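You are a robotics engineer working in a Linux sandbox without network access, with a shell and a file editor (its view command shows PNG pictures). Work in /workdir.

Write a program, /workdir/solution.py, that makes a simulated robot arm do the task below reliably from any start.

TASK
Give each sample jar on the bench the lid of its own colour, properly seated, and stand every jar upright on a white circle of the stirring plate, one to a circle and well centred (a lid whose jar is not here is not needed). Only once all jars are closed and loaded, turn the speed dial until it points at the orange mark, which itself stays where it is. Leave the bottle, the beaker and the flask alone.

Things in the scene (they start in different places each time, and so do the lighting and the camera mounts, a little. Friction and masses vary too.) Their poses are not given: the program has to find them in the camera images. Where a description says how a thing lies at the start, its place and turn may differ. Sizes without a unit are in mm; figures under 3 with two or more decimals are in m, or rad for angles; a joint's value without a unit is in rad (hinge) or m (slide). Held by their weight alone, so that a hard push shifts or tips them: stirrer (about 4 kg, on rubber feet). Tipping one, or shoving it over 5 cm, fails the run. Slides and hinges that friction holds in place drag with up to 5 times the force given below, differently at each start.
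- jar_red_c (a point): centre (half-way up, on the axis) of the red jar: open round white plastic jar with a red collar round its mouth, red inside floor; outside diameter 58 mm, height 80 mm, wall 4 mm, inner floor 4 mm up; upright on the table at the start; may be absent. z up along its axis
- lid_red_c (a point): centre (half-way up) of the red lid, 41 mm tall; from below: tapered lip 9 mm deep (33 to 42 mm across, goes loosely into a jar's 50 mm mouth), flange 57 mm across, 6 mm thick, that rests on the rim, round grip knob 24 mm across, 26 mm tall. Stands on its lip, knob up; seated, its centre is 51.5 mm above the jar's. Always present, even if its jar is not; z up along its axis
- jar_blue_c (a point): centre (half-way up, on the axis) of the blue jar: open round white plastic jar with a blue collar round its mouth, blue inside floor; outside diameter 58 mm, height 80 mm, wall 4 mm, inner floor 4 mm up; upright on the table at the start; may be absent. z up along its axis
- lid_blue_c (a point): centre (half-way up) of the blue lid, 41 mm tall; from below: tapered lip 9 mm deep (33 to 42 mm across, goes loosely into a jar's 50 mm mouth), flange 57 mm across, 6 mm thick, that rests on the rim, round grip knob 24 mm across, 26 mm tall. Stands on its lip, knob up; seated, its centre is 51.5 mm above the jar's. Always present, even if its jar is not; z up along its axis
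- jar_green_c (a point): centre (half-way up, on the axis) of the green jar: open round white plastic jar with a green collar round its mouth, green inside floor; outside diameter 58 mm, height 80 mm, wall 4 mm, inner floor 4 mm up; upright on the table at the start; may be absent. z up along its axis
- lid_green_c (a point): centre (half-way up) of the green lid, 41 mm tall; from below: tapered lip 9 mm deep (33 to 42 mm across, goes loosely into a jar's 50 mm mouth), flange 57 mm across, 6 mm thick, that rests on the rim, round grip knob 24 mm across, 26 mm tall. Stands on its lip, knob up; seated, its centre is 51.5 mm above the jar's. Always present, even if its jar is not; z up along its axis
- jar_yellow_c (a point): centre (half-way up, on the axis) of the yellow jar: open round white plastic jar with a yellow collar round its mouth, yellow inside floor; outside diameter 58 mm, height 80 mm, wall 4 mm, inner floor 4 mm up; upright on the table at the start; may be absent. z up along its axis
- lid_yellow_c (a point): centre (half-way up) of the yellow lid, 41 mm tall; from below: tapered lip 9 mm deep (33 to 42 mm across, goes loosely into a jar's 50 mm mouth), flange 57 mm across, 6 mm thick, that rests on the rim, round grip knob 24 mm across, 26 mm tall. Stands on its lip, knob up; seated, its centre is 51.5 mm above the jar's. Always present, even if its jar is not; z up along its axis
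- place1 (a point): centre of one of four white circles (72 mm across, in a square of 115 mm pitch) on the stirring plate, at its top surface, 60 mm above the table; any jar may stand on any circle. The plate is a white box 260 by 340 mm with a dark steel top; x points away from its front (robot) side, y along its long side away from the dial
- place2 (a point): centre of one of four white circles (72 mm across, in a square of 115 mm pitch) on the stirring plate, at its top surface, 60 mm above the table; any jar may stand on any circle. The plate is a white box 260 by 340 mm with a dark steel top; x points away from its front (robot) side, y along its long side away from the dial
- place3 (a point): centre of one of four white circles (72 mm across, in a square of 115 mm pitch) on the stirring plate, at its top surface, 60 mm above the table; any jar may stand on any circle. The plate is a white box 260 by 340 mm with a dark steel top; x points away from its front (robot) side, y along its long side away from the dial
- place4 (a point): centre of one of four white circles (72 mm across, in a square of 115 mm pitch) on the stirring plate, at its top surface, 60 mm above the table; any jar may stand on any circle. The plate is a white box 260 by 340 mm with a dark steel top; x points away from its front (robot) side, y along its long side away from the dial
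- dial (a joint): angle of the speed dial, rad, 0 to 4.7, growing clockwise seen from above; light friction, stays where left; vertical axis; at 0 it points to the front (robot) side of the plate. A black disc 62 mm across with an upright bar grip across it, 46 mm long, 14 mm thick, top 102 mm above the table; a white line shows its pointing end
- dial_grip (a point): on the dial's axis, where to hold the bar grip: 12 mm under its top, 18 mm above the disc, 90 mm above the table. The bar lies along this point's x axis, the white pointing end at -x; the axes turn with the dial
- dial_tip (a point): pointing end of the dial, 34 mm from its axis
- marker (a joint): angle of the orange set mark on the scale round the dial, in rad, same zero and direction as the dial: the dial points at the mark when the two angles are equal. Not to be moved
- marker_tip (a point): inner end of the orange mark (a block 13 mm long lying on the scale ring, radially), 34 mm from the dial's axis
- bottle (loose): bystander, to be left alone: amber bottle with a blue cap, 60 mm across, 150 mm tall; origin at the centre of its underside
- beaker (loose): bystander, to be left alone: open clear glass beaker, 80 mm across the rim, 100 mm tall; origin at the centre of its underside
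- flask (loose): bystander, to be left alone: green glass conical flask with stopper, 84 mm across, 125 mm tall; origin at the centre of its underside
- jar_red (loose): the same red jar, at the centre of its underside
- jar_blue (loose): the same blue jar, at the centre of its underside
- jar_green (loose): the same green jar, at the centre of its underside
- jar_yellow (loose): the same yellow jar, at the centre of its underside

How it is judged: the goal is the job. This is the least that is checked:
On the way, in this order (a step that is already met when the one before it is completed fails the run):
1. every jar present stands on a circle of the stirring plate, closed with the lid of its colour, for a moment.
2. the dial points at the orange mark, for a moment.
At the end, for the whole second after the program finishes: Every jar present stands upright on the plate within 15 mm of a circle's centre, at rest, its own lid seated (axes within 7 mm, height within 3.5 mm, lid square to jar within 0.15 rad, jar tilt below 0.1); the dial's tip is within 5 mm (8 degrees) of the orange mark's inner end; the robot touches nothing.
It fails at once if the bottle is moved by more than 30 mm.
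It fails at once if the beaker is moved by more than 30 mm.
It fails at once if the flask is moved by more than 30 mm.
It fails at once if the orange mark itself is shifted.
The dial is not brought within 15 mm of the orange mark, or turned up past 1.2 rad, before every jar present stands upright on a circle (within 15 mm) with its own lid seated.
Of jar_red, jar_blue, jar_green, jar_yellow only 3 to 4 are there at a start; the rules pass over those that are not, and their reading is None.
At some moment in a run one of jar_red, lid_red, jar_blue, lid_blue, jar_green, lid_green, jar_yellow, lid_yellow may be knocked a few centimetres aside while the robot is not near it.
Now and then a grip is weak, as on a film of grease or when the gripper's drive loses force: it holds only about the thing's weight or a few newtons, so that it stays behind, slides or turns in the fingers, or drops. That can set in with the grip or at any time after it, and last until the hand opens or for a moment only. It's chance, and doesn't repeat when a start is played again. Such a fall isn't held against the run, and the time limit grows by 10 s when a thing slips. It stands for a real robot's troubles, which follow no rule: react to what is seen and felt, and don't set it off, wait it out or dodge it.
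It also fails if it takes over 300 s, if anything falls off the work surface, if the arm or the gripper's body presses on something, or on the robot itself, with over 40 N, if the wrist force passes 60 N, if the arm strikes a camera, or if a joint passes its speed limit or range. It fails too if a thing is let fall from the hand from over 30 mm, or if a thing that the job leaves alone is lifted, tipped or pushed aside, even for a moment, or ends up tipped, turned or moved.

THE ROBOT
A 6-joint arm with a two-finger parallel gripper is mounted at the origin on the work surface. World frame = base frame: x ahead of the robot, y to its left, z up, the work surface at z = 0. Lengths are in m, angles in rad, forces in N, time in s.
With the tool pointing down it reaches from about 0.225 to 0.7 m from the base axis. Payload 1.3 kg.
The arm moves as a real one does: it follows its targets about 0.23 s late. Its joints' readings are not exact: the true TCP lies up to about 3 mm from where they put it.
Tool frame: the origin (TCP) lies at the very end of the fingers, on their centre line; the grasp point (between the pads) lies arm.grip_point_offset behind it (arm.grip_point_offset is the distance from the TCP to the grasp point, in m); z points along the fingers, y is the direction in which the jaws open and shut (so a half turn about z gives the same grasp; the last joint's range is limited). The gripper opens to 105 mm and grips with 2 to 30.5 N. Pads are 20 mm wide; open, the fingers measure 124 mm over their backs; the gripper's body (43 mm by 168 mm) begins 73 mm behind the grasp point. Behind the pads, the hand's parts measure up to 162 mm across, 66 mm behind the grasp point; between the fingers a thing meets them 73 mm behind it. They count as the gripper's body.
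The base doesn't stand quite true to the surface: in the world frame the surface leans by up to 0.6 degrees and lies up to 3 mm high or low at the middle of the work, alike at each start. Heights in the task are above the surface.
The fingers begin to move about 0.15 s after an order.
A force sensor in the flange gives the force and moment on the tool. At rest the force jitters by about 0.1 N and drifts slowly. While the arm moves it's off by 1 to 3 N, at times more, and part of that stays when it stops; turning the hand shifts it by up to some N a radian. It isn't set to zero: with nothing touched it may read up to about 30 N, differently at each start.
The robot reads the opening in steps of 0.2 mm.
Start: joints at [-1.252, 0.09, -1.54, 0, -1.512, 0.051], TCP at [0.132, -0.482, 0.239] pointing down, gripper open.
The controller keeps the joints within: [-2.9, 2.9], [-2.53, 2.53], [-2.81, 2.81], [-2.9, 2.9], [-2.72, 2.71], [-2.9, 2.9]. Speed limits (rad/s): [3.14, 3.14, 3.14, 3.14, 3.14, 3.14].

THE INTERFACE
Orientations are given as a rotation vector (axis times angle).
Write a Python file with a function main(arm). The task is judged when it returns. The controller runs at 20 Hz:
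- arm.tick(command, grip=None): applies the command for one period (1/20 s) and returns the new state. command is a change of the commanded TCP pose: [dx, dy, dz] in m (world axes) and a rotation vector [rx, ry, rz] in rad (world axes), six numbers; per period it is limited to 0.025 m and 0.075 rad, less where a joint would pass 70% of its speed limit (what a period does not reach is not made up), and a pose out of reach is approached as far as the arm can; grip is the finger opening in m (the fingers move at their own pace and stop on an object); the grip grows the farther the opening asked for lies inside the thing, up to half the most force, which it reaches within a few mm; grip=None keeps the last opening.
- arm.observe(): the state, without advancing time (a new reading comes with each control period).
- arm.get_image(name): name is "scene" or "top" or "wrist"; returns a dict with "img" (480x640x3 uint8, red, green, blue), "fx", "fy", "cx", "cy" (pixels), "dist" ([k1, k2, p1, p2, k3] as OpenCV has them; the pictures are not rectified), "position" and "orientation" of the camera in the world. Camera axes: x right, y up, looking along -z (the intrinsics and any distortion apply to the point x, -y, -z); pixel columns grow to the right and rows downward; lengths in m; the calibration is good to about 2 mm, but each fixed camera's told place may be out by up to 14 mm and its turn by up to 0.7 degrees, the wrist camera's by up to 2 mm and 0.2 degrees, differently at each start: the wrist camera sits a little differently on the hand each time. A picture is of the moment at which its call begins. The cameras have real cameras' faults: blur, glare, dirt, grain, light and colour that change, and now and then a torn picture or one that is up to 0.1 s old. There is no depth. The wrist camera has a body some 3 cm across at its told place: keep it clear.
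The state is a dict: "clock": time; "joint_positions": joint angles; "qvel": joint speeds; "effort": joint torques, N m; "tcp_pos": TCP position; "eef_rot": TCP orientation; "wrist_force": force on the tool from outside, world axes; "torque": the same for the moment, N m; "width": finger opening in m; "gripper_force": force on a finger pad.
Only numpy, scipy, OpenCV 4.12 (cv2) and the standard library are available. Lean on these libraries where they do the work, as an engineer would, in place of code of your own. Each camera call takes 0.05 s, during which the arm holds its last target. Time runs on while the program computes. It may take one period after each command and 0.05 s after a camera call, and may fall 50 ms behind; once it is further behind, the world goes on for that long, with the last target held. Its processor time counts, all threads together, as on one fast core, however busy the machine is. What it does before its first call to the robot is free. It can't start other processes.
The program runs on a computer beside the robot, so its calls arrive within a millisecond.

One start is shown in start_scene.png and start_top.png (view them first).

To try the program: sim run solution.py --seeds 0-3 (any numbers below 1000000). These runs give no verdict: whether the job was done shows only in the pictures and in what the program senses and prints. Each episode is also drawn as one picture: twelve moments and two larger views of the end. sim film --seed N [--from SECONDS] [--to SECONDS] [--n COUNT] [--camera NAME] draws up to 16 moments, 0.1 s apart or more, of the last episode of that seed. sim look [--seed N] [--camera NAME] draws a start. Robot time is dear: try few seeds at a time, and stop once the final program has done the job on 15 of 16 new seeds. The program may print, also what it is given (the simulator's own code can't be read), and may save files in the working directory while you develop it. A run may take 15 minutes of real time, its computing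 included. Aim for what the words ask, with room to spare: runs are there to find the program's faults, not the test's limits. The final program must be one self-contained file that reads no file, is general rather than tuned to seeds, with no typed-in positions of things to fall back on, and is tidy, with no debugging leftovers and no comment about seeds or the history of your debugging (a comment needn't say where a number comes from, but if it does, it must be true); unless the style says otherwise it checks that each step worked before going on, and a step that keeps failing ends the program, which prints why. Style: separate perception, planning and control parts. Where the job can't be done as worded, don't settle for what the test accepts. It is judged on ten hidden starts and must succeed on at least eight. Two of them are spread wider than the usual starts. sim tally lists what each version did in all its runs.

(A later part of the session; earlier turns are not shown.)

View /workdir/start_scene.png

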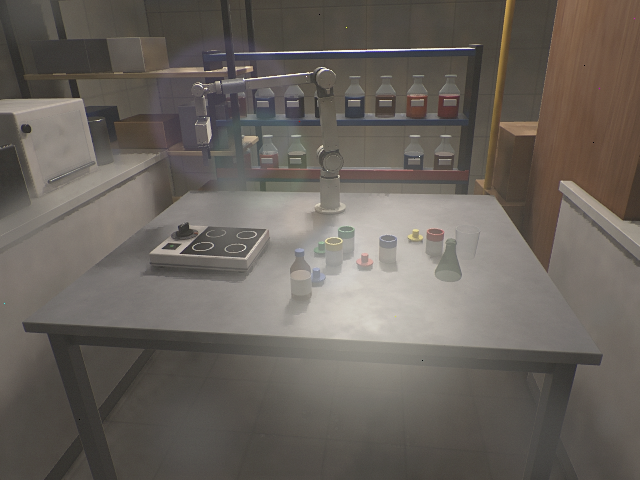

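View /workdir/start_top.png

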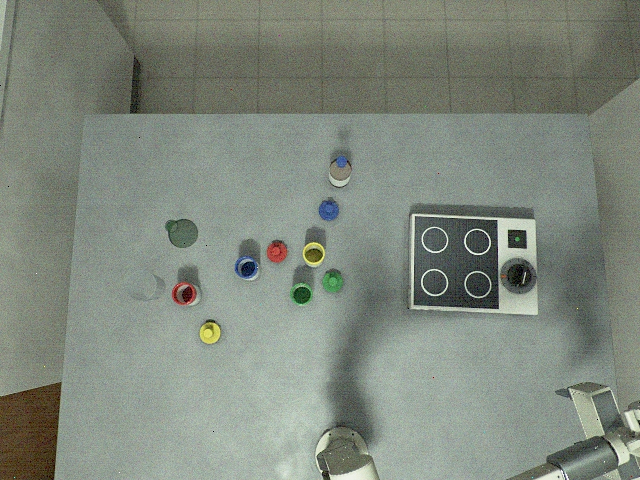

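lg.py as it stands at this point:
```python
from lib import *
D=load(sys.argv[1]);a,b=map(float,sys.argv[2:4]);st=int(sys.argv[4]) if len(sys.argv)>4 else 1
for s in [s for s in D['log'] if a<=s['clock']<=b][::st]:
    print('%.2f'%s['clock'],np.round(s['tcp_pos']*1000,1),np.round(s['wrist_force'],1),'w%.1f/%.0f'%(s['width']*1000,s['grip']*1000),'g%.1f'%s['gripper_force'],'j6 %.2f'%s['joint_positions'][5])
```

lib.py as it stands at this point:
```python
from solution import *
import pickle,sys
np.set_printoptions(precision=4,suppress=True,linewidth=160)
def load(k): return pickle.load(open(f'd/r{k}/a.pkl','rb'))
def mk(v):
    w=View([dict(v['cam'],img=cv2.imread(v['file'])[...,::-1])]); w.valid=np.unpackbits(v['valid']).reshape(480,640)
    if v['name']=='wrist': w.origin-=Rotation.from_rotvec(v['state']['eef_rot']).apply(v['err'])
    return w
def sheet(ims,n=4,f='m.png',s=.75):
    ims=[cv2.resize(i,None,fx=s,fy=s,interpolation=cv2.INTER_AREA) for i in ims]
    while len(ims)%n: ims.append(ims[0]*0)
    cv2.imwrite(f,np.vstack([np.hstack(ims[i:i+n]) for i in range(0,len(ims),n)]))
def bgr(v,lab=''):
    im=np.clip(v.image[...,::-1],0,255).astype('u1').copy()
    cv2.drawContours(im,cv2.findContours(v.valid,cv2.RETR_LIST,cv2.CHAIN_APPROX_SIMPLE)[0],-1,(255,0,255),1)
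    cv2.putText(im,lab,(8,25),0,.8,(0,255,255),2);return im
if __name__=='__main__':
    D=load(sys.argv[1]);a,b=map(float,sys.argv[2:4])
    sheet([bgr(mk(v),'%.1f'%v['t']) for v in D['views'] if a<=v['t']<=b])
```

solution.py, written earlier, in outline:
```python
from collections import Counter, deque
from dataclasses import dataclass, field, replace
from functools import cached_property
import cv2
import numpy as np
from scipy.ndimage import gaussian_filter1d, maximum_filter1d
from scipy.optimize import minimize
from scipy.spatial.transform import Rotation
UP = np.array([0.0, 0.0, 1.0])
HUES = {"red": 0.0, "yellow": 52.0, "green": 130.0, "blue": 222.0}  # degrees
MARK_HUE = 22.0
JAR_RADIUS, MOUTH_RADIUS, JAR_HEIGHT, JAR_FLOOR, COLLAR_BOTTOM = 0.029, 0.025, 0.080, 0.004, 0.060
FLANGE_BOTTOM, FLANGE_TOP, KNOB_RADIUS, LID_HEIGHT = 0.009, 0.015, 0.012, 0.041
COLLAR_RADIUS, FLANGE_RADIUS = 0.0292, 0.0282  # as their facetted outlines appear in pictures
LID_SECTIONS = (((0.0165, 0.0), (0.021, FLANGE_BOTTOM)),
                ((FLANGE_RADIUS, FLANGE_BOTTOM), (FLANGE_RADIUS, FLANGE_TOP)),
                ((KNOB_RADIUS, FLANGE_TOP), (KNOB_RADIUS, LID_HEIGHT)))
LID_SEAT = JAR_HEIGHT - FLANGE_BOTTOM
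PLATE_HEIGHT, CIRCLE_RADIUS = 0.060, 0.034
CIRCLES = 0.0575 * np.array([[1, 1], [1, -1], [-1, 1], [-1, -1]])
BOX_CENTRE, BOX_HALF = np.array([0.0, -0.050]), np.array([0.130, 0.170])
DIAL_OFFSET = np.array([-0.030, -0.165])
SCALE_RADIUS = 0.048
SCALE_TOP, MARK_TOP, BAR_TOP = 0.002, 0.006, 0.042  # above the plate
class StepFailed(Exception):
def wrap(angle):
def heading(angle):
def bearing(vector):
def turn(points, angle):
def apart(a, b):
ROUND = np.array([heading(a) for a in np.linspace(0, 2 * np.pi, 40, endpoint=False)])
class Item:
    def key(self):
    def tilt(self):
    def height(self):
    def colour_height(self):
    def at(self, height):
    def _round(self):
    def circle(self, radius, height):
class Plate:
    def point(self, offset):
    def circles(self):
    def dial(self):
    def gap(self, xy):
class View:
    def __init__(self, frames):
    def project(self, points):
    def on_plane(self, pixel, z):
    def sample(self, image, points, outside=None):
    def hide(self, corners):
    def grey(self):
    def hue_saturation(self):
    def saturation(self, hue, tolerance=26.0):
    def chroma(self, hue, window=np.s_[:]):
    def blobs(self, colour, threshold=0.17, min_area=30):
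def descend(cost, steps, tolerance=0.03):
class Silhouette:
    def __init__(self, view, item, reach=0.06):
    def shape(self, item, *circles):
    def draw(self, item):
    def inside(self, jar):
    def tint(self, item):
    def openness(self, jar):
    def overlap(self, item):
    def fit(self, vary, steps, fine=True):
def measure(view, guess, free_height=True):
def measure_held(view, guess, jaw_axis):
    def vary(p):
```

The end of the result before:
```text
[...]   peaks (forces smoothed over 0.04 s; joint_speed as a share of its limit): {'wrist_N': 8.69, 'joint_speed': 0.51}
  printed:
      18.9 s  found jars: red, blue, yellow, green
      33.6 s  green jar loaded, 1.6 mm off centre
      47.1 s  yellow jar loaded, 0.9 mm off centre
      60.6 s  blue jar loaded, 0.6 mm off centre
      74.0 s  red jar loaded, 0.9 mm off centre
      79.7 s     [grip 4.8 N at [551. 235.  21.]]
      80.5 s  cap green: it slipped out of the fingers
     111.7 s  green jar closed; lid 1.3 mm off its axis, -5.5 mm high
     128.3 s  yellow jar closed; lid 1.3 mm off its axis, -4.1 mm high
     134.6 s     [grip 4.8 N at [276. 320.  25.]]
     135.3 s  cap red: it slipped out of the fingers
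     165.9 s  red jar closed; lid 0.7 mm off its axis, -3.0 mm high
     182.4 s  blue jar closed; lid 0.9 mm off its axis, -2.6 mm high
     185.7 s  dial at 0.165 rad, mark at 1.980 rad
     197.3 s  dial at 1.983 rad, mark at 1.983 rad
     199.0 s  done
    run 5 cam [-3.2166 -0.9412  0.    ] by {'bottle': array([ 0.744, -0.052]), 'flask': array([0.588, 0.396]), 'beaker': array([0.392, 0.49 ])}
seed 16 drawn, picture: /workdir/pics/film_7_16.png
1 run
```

```bash
cd /workdir; grep -v tint d/r3/v.txt | cut -c1-260; python3 lg.py 3 54.5 57 2; python3 lib.py 3 0 70; grep -h held d/r4/v.txt d/r5/v.txt; python3 lg.py 4 73 77 2
```

View /workdir/m.png

```text
0.0 refine_plate (Plate(centre=array([ 0.4502, -0.2591,  0.06  ]), yaw=np.float64(-0.1839859610571425)), 1.0)
4.8 refine_plate (Plate(centre=array([ 0.4635, -0.2576,  0.0556]), yaw=np.float64(-0.19389894126948815)), 1.0)
8.9 refine_plate (Plate(centre=array([ 0.4631, -0.2652,  0.0561]), yaw=np.float64(-0.19247753612849508)), 1.0)
11.5 recognise r-lid [644.8  24.8   0. ] tilt0.00 s0.98 | b-lid [595.8 207.4   0. ] tilt0.00 s0.98
12.2 recognise r-lid [644.4  24.6   0. ] tilt0.00 s0.98 | b-lid [595.7 207.3   0. ] tilt0.00 s0.97
14.0 recognise r-jar [451.5 206.7   0. ] tilt0.00 s0.94 | r-lid [641.8  25.3   0. ] tilt0.00 s0.98 | y-lid [345.1 290.1   0. ] tilt0.00 s0.97 | g-lid [289.5 358.9   0. ] tilt0.00 s0.94 | g-jar [509.8 132.7   0. ] tilt0.00 s0.92 | b-jar [541.  299.1   0. ] tilt
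14.0 SAY found jars: red, green, blue
17.1 recognise g-jar [510.3 132.3   0. ] tilt0.00 s0.95
21.7 measure_held g-jar [ 1.5 -1.1 38.7] tilt3.14 s0.96 worldtilt 0.00 z 18.2
24.7 measure_held g-jar [-0.3 -1.7 42.9] tilt3.14 s0.93 worldtilt 0.00 z 71.8
29.9 recognise g-jar [ 509.4 -330.7   55.9] tilt0.00 s0.94
29.9 SAY green jar loaded, 2.0 mm off centre
32.6 recognise r-jar [452.2 206.6   0. ] tilt0.00 s0.97 | g-lid [288.7 359.2   0. ] tilt0.00 s0.95
36.6 measure_held r-jar [ 2.1 -1.3 37.9] tilt3.14 s0.97 worldtilt 0.00 z 20.2
39.6 measure_held r-jar [ 2.2 -1.2 38. ] tilt3.14 s0.98 worldtilt 0.00 z 75.8
44.1 recognise r-jar [ 529.3 -216.7   55.9] tilt0.00 s0.89 | g-jar [ 559.  -318.3   55.9] tilt0.00 s0.93
44.1 SAY red jar loaded, 1.6 mm off centre
46.0 recognise r-lid [643.4  19.9   0. ] tilt0.00 s0.96 | g-jar [ 560.  -318.7   55.9] tilt0.00 s0.92
50.0 measure_held g-jar [ 1.5 -1.2 39.4] tilt3.14 s0.98 worldtilt 0.00 z 76.0
51.3 measure_held g-jar [ 2.6 -6.1 31.7] tilt3.14 s0.88 worldtilt 0.00 z 83.6
55.7 SAY load green: the hand ran into something
65.0 recognise y-lid [344.9 288.9   0. ] tilt0.00 s0.94 | g-lid [289.1 358.1   0. ] tilt0.00 s0.98
68.1 recognise r-jar [ 529.7 -216.9   55.9] tilt0.00 s0.92 | g-jar [ 504.  -329.7   55.9] tilt0.00 s0.94
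71.1 recognise y-lid [345.6 290.8   0. ] tilt0.00 s0.98 | b-jar [541.5 299.5   0. ] tilt0.00 s0.97
75.2 measure_held b-jar [ 2.  -1.2 37.7] tilt3.14 s0.98 worldtilt 0.00 z 19.9
78.5 measure_held b-jar [ 1.8 -0.6 38.3] tilt3.14 s0.98 worldtilt 0.00 z 75.3
83.0 recognise b-jar [ 417.  -194.4   55.9] tilt0.00 s0.89
83.0 SAY blue jar loaded, 1.1 mm off centre
85.8 recognise y-lid [345.2 289.7   0. ] tilt0.00 s0.97 | g-lid [289.2 358.4   0. ] tilt0.00 s0.98
90.2 measure_held g-lid [-1.4 -0.5 23.8] tilt3.14 s0.88 worldtilt 0.00 z 18.2
94.7 measure_held g-lid [-2.   0.1 26.1] tilt3.14 s0.96 worldtilt 0.00 z 169.8
101.2 recognise g-closed [ 504.5 -329.6   55.9] tilt0.00 s0.95
101.2 SAY green jar closed; lid 0.8 mm off its axis, -4.2 mm high
103.5 recognise r-lid [643.5  25.    0. ] tilt0.00 s0.98
108.1 measure_held r-lid [-1.2 -0.5 25. ] tilt3.14 s0.97 worldtilt 0.00 z 13.8
111.8 measure_held r-lid [-1.7 -0.4 25.3] tilt3.14 s0.97 worldtilt 0.00 z 170.5
118.0 recognise r-closed [ 530.1 -215.8   55.9] tilt0.00 s0.93 | g-closed [ 504.  -329.8   55.9] tilt0.00 s0.95 | b-jar [ 416.7 -194.1   55.9] tilt0.00 s0.96
118.0 SAY red jar closed; lid 0.7 mm off its axis, -2.5 mm high
120.6 recognise b-lid [595.3 208.1   0. ] tilt0.00 s0.98
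125.1 measure_held b-lid [-0.9 -0.6 24.7] tilt3.14 s0.98 worldtilt 0.00 z 15.3
128.5 measure_held b-lid [-0.7 -0.4 23.6] tilt3.14 s0.84 worldtilt 0.00 z 171.9
134.6 recognise b-closed [ 418.1 -194.5   55.9] tilt0.00 s0.95
134.6 SAY blue jar closed; lid 0.1 mm off its axis, -0.5 mm high
136.1 recognise r-closed [ 532.2 -214.9   55.9] tilt0.00 s0.91 | g-closed [ 504.6 -330.8   55.9] tilt0.00 s0.94 | b-closed [ 417.2 -193.5   55.9] tilt0.00 s0.95
137.9 read_dial [2.3 0.6 0. ] 2.543 0.495
137.9 SAY dial at 0.406 rad, mark at 2.453 rad
149.5 read_dial [ 1.6 -0.4  0. ] 0.495 0.496
149.5 SAY dial at 2.453 rad, mark at 2.452 rad
151.4 recognise r-closed [ 530.6 -216.9   55.9] tilt0.00 s0.92 | g-closed [ 504.9 -331.4   55.9] tilt0.00 s0.94 | b-closed [ 416.9 -193.7   55.9] tilt0.00 s0.95
151.4 SAY done
54.52 [ 504.2 -331.5   96.1] [-15.7  11.3   3.6] w57.4/38 g15.3 j6 0.48
54.62 [ 504.2 -331.5   96.1] [-13.8   9.8   2.4] w57.4/76 g15.3 j6 0.48
54.73 [ 504.1 -331.4   96.1] [-11.6   7.8   0.9] w57.4/76 g15.3 j6 0.48
54.83 [ 501.3 -329.7   92.8] [-13.8   8.8 -10.1] w70.6/76 g0.0 j6 0.48
54.92 [ 500.9 -329.4   92.6] [-13.6   9.  -10.3] w75.2/76 g0.0 j6 0.48
55.02 [ 500.6 -329.2   92.6] [-13.3   8.9 -10.9] w76.0/76 g0.0 j6 0.48
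55.12 [ 500.5 -329.1   92.6] [-13.5   9.  -10.8] w76.0/76 g0.0 j6 0.48
55.23 [ 500.5 -329.    92.6] [-13.6   9.1 -10.6] w76.0/76 g0.0 j6 0.48
55.33 [ 500.5 -328.9   92.6] [-13.7   9.1 -10.3] w76.0/76 g0.0 j6 0.48
55.42 [ 500.4 -329.    92.5] [-13.5   8.8 -10.3] w76.0/76 g0.0 j6 0.48
55.52 [ 499.9 -328.8   91.8] [-13.7   9.2 -10.3] w76.0/76 g0.0 j6 0.48
55.62 [ 499.7 -328.6   91.3] [-12.8   8.8 -10.4] w76.0/76 g0.0 j6 0.48
55.73 [ 499.6 -328.5   90.7] [-13.    8.6 -10.6] w76.0/76 g0.0 j6 0.48
55.83 [ 499.4 -328.5   90.2] [-12.8   9.2 -10.7] w76.0/76 g0.0 j6 0.47
55.92 [ 499.3 -328.4   89.8] [-13.2   9.  -10.9] w76.0/76 g0.0 j6 0.47
56.02 [ 499.  -328.2   89.1] [-13.6   8.7 -10.5] w76.0/76 g0.0 j6 0.47
56.12 [ 498.6 -328.1   88.6] [-13.2   8.9 -10.1] w76.0/76 g0.0 j6 0.47
56.23 [ 498.5 -328.    88.3] [-13.3   8.7 -10.9] w76.0/76 g0.0 j6 0.47
56.33 [ 498.5 -328.    88.2] [-13.4   8.9 -10.9] w76.0/76 g0.0 j6 0.47
56.42 [ 498.5 -328.    88.2] [-13.6   8.8 -10.7] w76.0/94 g0.0 j6 0.47
56.52 [ 498.5 -327.9   88.2] [-13.3   8.9 -10.9] w81.0/94 g0.0 j6 0.47
56.62 [ 498.5 -327.9   88.2] [-13.3   8.9 -10.8] w92.2/94 g0.0 j6 0.47
56.73 [ 498.5 -328.    88.2] [-13.5   9.  -10.8] w93.8/94 g0.0 j6 0.47
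56.83 [ 498.5 -327.9   88.2] [-13.5   8.8 -10.7] w94.0/94 g0.0 j6 0.47
56.92 [ 498.4 -327.9   88.1] [-13.4   8.6 -10.4] w94.0/94 g0.0 j6 0.47
22.6 measure_held y-jar [ 2.1  0.1 39. ] tilt3.14 s0.99 worldtilt 0.00 z 21.2
26.4 measure_held y-jar [ 2.3  0.3 38.9] tilt3.14 s0.97 worldtilt 0.00 z 77.2
38.0 measure_held r-jar [ 1.1  0.  38.7] tilt3.14 s0.98 worldtilt 0.00 z 21.5
41.5 measure_held r-jar [ 1.2  0.2 38.6] tilt3.14 s0.98 worldtilt 0.00 z 77.1
53.1 measure_held g-jar [ 2.   0.2 38.3] tilt3.14 s0.98 worldtilt 0.00 z 21.2
56.9 measure_held g-jar [ 2.   0.4 38.4] tilt3.14 s0.97 worldtilt 0.00 z 76.9
68.0 measure_held y-lid [-1.3  0.7 25.8] tilt3.14 s0.98 worldtilt 0.00 z 14.9
71.6 measure_held y-lid [-1.3  0.5 26.3] tilt3.14 s0.97 worldtilt 0.00 z 170.9
86.3 measure_held g-lid [-1.8  1.  25.3] tilt3.14 s0.97 worldtilt 0.00 z 17.2
90.0 measure_held g-lid [-1.6  1.1 25.4] tilt3.14 s0.97 worldtilt 0.00 z 171.1
103.1 measure_held r-lid [-1.5  0.6 26.1] tilt3.14 s0.98 worldtilt 0.00 z 14.6
106.3 measure_held r-lid [-1.6  0.9 26.3] tilt3.14 s0.98 worldtilt 0.00 z 184.6
25.8 measure_held g-jar [ 0.7 -0.5 39.8] tilt3.14 s0.92 worldtilt 0.00 z 18.4
28.7 measure_held g-jar [ 0.9 -0.4 40.1] tilt3.14 s0.87 worldtilt 0.00 z 78.3
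39.8 measure_held y-jar [ 1.5 -0.7 40.3] tilt3.14 s0.99 worldtilt 0.00 z 19.7
42.4 measure_held y-jar [ 1.5 -0.5 40.6] tilt3.14 s0.98 worldtilt 0.00 z 77.7
53.5 measure_held b-jar [ 1.8 -0.7 38. ] tilt3.14 s0.97 worldtilt 0.00 z 19.8
55.9 measure_held b-jar [ 1.3 -0.4 39.3] tilt3.14 s0.96 worldtilt 0.00 z 76.8
66.8 measure_held r-jar [ 1.6 -0.4 40.1] tilt3.14 s0.98 worldtilt 0.00 z 19.5
69.3 measure_held r-jar [ 1.6 -0.4 40.3] tilt3.14 s0.98 worldtilt 0.00 z 77.9
101.6 measure_held g-lid [-1.6  0.1 25. ] tilt3.14 s0.98 worldtilt 0.00 z 16.2
105.0 measure_held g-lid [-2.5  0.6 26.5] tilt3.14 s0.98 worldtilt 0.00 z 171.4
118.7 measure_held y-lid [-1.4  0.1 26. ] tilt3.14 s0.97 worldtilt 0.00 z 16.6
121.8 measure_held y-lid [-1.9  0.6 26.6] tilt3.14 s0.97 worldtilt 0.00 z 171.1
156.2 measure_held r-lid [-1.5  0.1 25.8] tilt3.14 s0.98 worldtilt 0.00 z 18.4
159.7 measure_held r-lid [-1.3  0.2 25.9] tilt3.14 s0.97 worldtilt 0.00 z 172.1
172.9 measure_held b-lid [-1.4  0.  25.5] tilt3.14 s0.99 worldtilt 0.00 z 17.6
176.0 measure_held b-lid [-1.4  0.3 25.6] tilt3.14 s0.98 worldtilt 0.00 z 172.0
73.00 [ 613. -347.  173.] [15.2 -7.5  2.2] w23.6/4 g15.2 j6 -0.04
73.10 [ 613.6 -346.6  173.6] [15.6 -7.9  3.2] w23.6/4 g15.2 j6 -0.04
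73.20 [ 614.  -346.4  173.7] [15.8 -8.1  3.4] w23.6/4 g15.2 j6 -0.04
73.30 [ 614.1 -346.2  173.4] [15.1 -7.9  3.3] w23.6/4 g15.2 j6 -0.04
73.40 [ 615.2 -346.6  173.1] [15.3 -8.   3.8] w23.6/4 g15.2 j6 -0.04
73.50 [ 615.2 -346.6  171. ] [15.4 -7.9  3.5] w23.6/4 g15.2 j6 -0.04
73.60 [ 614.7 -346.4  168.7] [15.4 -7.8  4.1] w23.6/4 g15.2 j6 -0.04
73.70 [ 614.6 -346.3  167.6] [16.3 -7.4  3.9] w23.6/4 g15.2 j6 -0.04
73.80 [ 614.5 -346.2  166.8] [16.3 -7.5  4.6] w23.6/4 g15.2 j6 -0.04
73.90 [ 614.4 -346.2  166.3] [15.9 -7.3  4.6] w23.6/4 g15.2 j6 -0.04
74.00 [ 614.4 -346.1  166.2] [15.8 -7.4  5.1] w23.6/4 g15.2 j6 -0.04
74.10 [ 614.4 -346.2  165.8] [15.5 -7.8  4.8] w23.6/4 g15.2 j6 -0.04
74.20 [ 614.4 -346.2  164.9] [16.  -8.   3.9] w23.6/4 g15.2 j6 -0.04
74.30 [ 614.3 -346.2  163.9] [16.1 -7.6  4.2] w23.6/4 g15.2 j6 -0.04
74.40 [ 614.3 -346.1  162.8] [15.9 -7.6  3.8] w23.6/4 g15.2 j6 -0.04
74.50 [ 614.3 -346.1  161.7] [15.3 -7.1  3.9] w23.6/4 g15.2 j6 -0.04
74.60 [ 614.3 -346.1  160.5] [16.2 -7.7  3.4] w23.6/4 g15.2 j6 -0.04
74.70 [ 614.3 -346.1  159.4] [16.5 -7.3  3.5] w23.6/4 g15.2 j6 -0.04
74.80 [ 614.4 -346.1  158.3] [16.  -6.9  4. ] w23.6/4 g15.2 j6 -0.04
74.90 [ 614.4 -346.1  157.2] [16.5 -7.2  3.7] w23.6/4 g15.2 j6 -0.04
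75.00 [ 614.4 -346.2  155.8] [16.  -7.2  4.5] w23.6/4 g15.2 j6 -0.04
75.10 [ 614.3 -346.1  154.4] [15.4 -7.4  4.3] w23.6/4 g15.2 j6 -0.04
75.20 [ 614.3 -346.1  153.2] [15.4 -7.1  3.8] w23.6/4 g15.2 j6 -0.04
75.30 [ 614.3 -346.1  152.1] [15.8 -7.7  3.4] w23.6/4 g15.2 j6 -0.04
75.40 [ 614.3 -346.2  150.9] [15.8 -6.8  4.2] w23.6/4 g15.2 j6 -0.04
75.50 [ 614.5 -346.2  150.1] [15.5 -6.6  6.7] w23.6/4 g15.3 j6 -0.04
75.60 [ 614.9 -346.4  150. ] [15.4 -6.9  8.5] w23.6/4 g15.3 j6 -0.04
75.70 [ 615.  -346.5  150. ] [15. -7. 10.] w23.6/4 g15.3 j6 -0.04
75.80 [ 615.1 -346.5  150. ] [15.  -6.9 10.1] w23.6/42 g15.3 j6 -0.04
75.90 [ 615.  -346.5  150. ] [15.7 -7.   9.7] w23.6/42 g15.3 j6 -0.04
76.00 [ 614.5 -346.2  149. ] [15.6 -8.   4.5] w36.5/42 g0.0 j6 -0.04
76.10 [ 614.2 -346.   149. ] [16.1 -7.4  4.6] w41.4/42 g0.0 j6 -0.04
76.20 [ 614.  -345.9  149. ] [16.1 -7.4  4.6] w41.9/42 g0.0 j6 -0.04
76.30 [ 613.9 -345.9  149.1] [16.  -7.8  4.7] w41.9/42 g0.0 j6 -0.04
76.40 [ 613.8 -345.9  149. ] [15.9 -7.7  4.6] w41.9/42 g0.0 j6 -0.04
76.50 [ 613.6 -345.7  149. ] [16.2 -7.8  3.9] w41.9/42 g0.0 j6 -0.04
76.60 [ 613.3 -345.6  150.3] [15.8 -7.   3.9] w41.9/42 g0.0 j6 -0.04
76.70 [ 613.6 -345.7  155.5] [15.5 -7.4  3.4] w41.9/42 g0.0 j6 -0.04
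76.80 [ 614.  -346.   163.8] [16.2 -6.9  4. ] w41.9/42 g0.0 j6 -0.04
76.90 [ 614.5 -346.2  172.5] [15.7 -7.3  4.6] w41.9/42 g0.0 j6 -0.04
77.00 [ 614.6 -346.3  178.5] [15.2 -8.1  4.1] w41.9/42 g0.0 j6 -0.04
```

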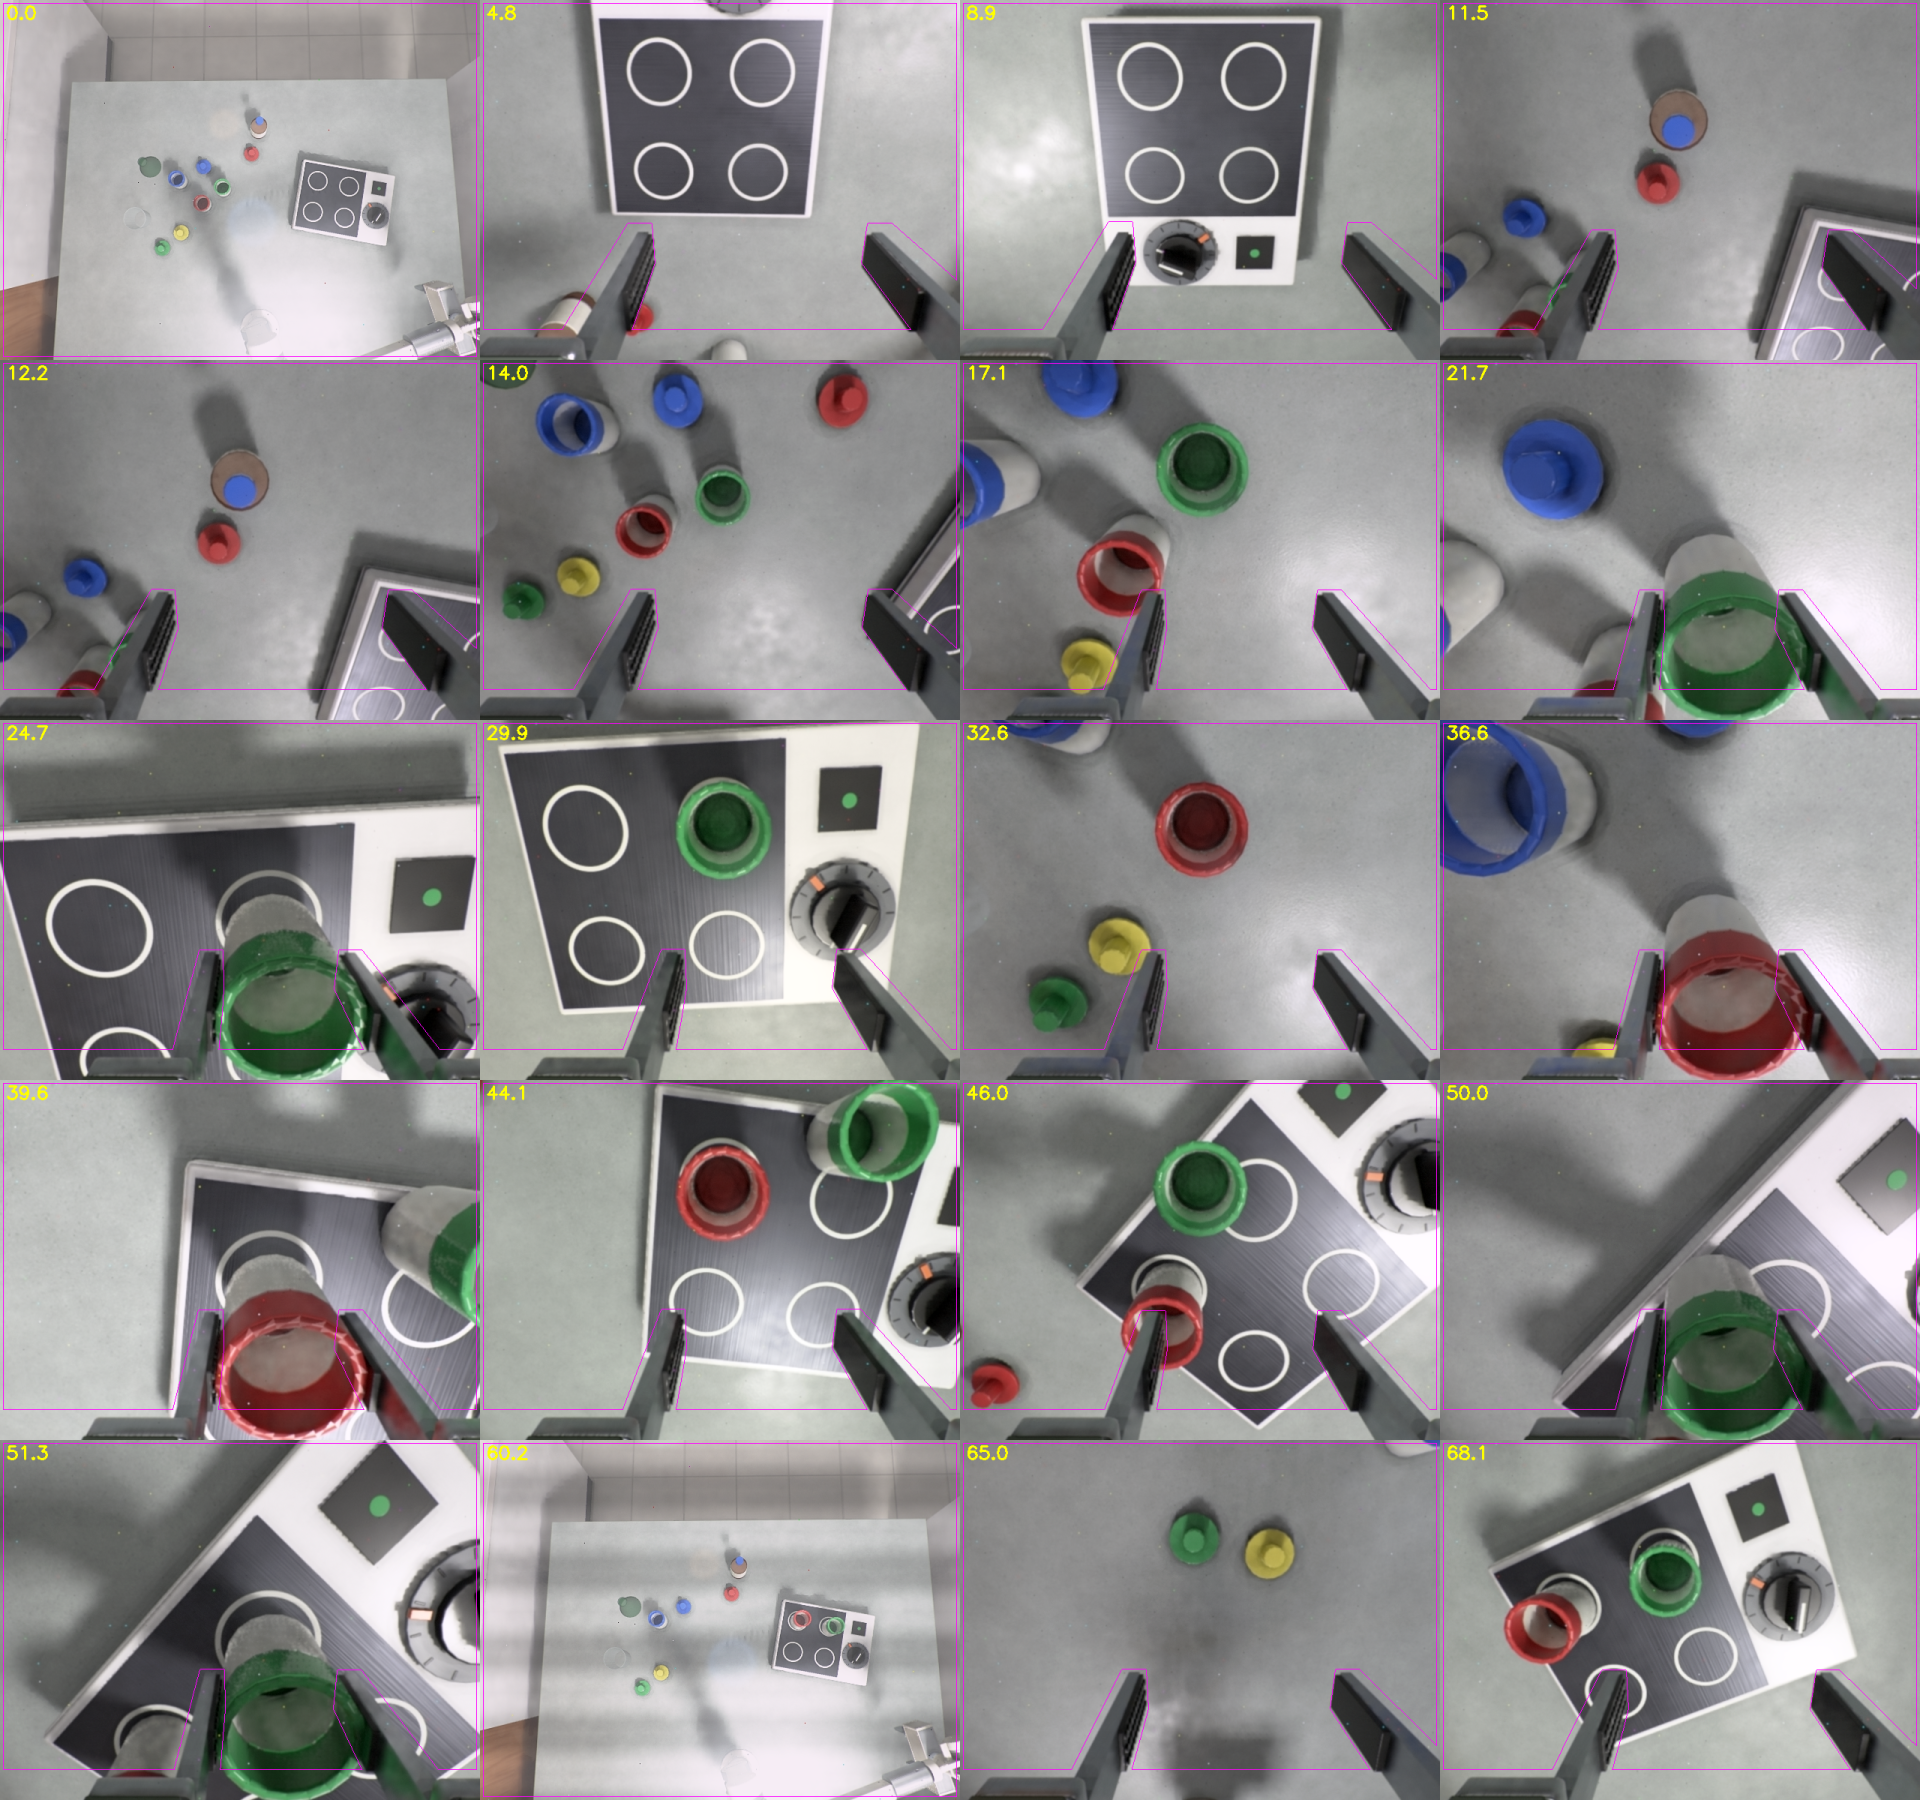

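```bash
cd /workdir; python3 lg.py 3 51 54.6 2; cat > t.py <<'E'
from lib import *
import solution as S,re
def P(st):
    y,p,_=Rotation.from_rotvec(st['eef_rot']).as_euler('ZYX');return Pose(np.array(st['tcp_pos']),y,p)
cases=[]
for r in (2,3,4,5):
    D=load(r);L=[l.split() for l in open(f'd/r{r}/v.txt') if 'measure_held' in l]
    for l in L:
        v=min(D['views'],key=lambda v:abs(v['t']-float(l[0])));c,k=l[2].split('-')
        if r==2 and k=='lid' and v['state']['tcp_pos'][2]>.1: continue
        cases.append((r,l[0],mk(v),P(v['state']),{n[0]:n for n in HUES}[c],k))
def run(kind):
    out=[]
    for r,t,v,p,c,k in cases:
        if k!=kind: continue
        g=p.carry(Item(k,c,np.array([0,0,GRIP_HEIGHT[k]]),-UP))
        m=p.hold(measure_held(v,g,p.rotation.apply([0,1.,0])));out.append([*m.pos*1000,m.score])
    return np.median(out,0),np.std(out,0)
for cb in (.06,.058,.056,.062):
  for cr in (.0292,.0296):
    S.COLLAR_BOTTOM=cb;S.COLLAR_RADIUS=cr;print(cb,cr,*run('jar'))
for fr in (.0282,.0278,.0274):
    S.LID_SECTIONS=(((0.0165, 0.0), (0.021, FLANGE_BOTTOM)),((fr, FLANGE_BOTTOM), (fr, FLANGE_TOP)),((KNOB_RADIUS, FLANGE_TOP), (KNOB_RADIUS, LID_HEIGHT)));print(fr,*run('lid'))
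c=[c for c in cases if c[0]==3 and c[1] in('51.3','24.7','128.5','90.2')]
ims=[]
for r,t,v,p,col,k in c:
    ims+=[bgr(v),cv2.applyColorMap((v.saturation(HUES[col])*255).astype('u1'),2),cv2.applyColorMap(np.clip(v.chroma(HUES[col])*3,0,255).astype('u1'),2)]
sheet([i[200:,200:520] for i in ims],6,s=1)
E
python3 t.py
```

View /workdir/m.png

```text
51.02 [ 511.2 -328.1  116.2] [-13.5   8.7 -11.9] w57.4/38 g15.2 j6 0.49
51.12 [ 509.  -328.2  115.9] [-13.8   9.3 -11.6] w57.4/38 g15.2 j6 0.49
51.23 [ 508.  -328.2  115.5] [-14.    8.7 -11.1] w57.4/38 g15.2 j6 0.49
51.33 [ 507.5 -328.1  115.4] [-13.3   8.9 -12. ] w57.4/38 g15.2 j6 0.49
51.58 [ 507.  -328.2  115.3] [-13.7   8.4 -11.6] w57.4/38 g15.2 j6 0.48
51.67 [ 507.  -328.2  115.2] [-13.7   8.5 -11.8] w57.4/38 g15.2 j6 0.48
51.77 [ 506.9 -328.3  114.9] [-13.4   8.8 -12. ] w57.4/38 g15.2 j6 0.48
51.88 [ 506.7 -328.4  113.9] [-14.    8.9 -12.1] w57.4/38 g15.2 j6 0.48
51.98 [ 506.2 -328.7  111.7] [-13.9   9.2 -11.6] w57.4/38 g15.2 j6 0.48
52.08 [ 505.4 -329.1  108.5] [-13.7   9.2 -11.2] w57.4/38 g15.2 j6 0.48
52.17 [ 504.5 -329.5  105. ] [-12.6   9.1 -11.4] w57.4/38 g15.2 j6 0.48
52.27 [ 503.6 -329.8  100.9] [-13.9   9.2 -11. ] w57.4/38 g15.2 j6 0.48
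52.38 [ 502.8 -329.8   97.4] [-13.3   8.8 -12.2] w57.4/38 g15.2 j6 0.48
52.48 [ 502.7 -330.    96.2] [-13.6   9.7  -8.6] w57.4/38 g15.3 j6 0.48
52.58 [ 503.  -330.3   96.2] [-13.7  10.2  -8.2] w57.4/38 g15.3 j6 0.48
52.67 [ 503.1 -330.4   96.2] [-14.2  10.   -6.2] w57.4/38 g15.3 j6 0.48
52.77 [ 503.2 -330.4   96.2] [-14.4  10.1  -5.3] w57.4/38 g15.3 j6 0.48
52.88 [ 503.2 -330.5   96.2] [-14.1  10.3  -5.3] w57.4/38 g15.3 j6 0.48
52.98 [ 503.2 -330.5   96.2] [-14.2  10.4  -5.5] w57.4/38 g15.3 j6 0.48
53.08 [ 503.3 -330.5   96.2] [-14.3  10.2  -5.4] w57.4/38 g15.3 j6 0.48
53.17 [ 503.2 -330.5   96.2] [-14.3  10.1  -5.3] w57.4/38 g15.3 j6 0.48
53.27 [ 503.2 -330.5   96.2] [-14.3   9.9  -5.2] w57.4/38 g15.3 j6 0.48
53.38 [ 503.3 -330.5   96.2] [-14.2  10.1  -5.5] w57.4/38 g15.3 j6 0.48
53.48 [ 503.3 -330.5   96.2] [-14.9  10.2  -5.1] w57.4/38 g15.3 j6 0.48
53.58 [ 503.3 -330.6   96.2] [-14.4  10.6  -3.6] w57.4/38 g15.3 j6 0.48
53.67 [ 503.4 -330.6   96.1] [-14.3  11.1  -2.6] w57.4/38 g15.3 j6 0.48
53.77 [ 503.3 -330.6   96.1] [-14.6  11.1  -2.2] w57.4/38 g15.3 j6 0.48
53.88 [ 503.4 -330.6   96.2] [-15.   11.1  -1.8] w57.4/38 g15.3 j6 0.48
53.98 [ 503.4 -330.6   96.1] [-14.7  11.4  -1.4] w57.4/38 g15.3 j6 0.48
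54.08 [ 503.4 -330.6   96.1] [-15.   11.3  -1.4] w57.4/38 g15.3 j6 0.48
54.17 [ 503.4 -330.7   96.2] [-15.2  11.2  -1.3] w57.4/38 g15.3 j6 0.48
54.27 [ 503.5 -330.8   96.1] [-14.8  11.3  -1.3] w57.4/38 g15.3 j6 0.48
54.38 [ 503.8 -331.1   96.1] [-15.5  11.5   0.9] w57.4/38 g15.3 j6 0.48
54.48 [ 504.1 -331.4   96.1] [-15.3  10.9   3.5] w57.4/38 g15.3 j6 0.48
54.58 [ 504.2 -331.5   96.1] [-15.8  11.    3.4] w57.4/38 g15.3 j6 0.48
0.06 0.0292 [ 1.782  -0.2482 39.0049  0.9715] [0.5671 1.1757 1.6944 0.0329]
0.06 0.0296 [ 0.8498  0.0432 40.3932  0.9726] [0.5852 1.1963 1.7977 0.033 ]
0.058 0.0292 [ 0.6858 -0.0252 39.7742  0.9766] [0.5404 1.0663 1.4965 0.0313]
0.058 0.0296 [-0.256   0.2026 41.0785  0.976 ] [0.6136 1.1694 1.7379 0.0322]
0.056 0.0292 [-0.2923  0.2122 40.2962  0.9763] [0.6467 1.1429 1.7397 0.0319]
0.056 0.0296 [-1.3393  0.3844 41.7273  0.9761] [0.6336 1.0444 1.5866 0.0327]
0.062 0.0292 [ 2.9481 -0.3537 38.2669  0.9688] [0.721  1.3632 2.0774 0.0347]
0.062 0.0296 [ 1.7914 -0.1562 39.7943  0.9688] [0.742  1.354  2.0566 0.0348]
0.0282 [-1.4927  0.4703 25.7996  0.9703] [0.7164 0.5441 1.0366 0.4792]
0.0278 [-0.5249  0.3441 24.4     0.966 ] [0.9553 0.4763 1.4817 0.4775]
0.0274 [ 0.2241  0.1184 23.5243  0.9608] [1.2513 0.6231 2.1258 0.4755]
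```

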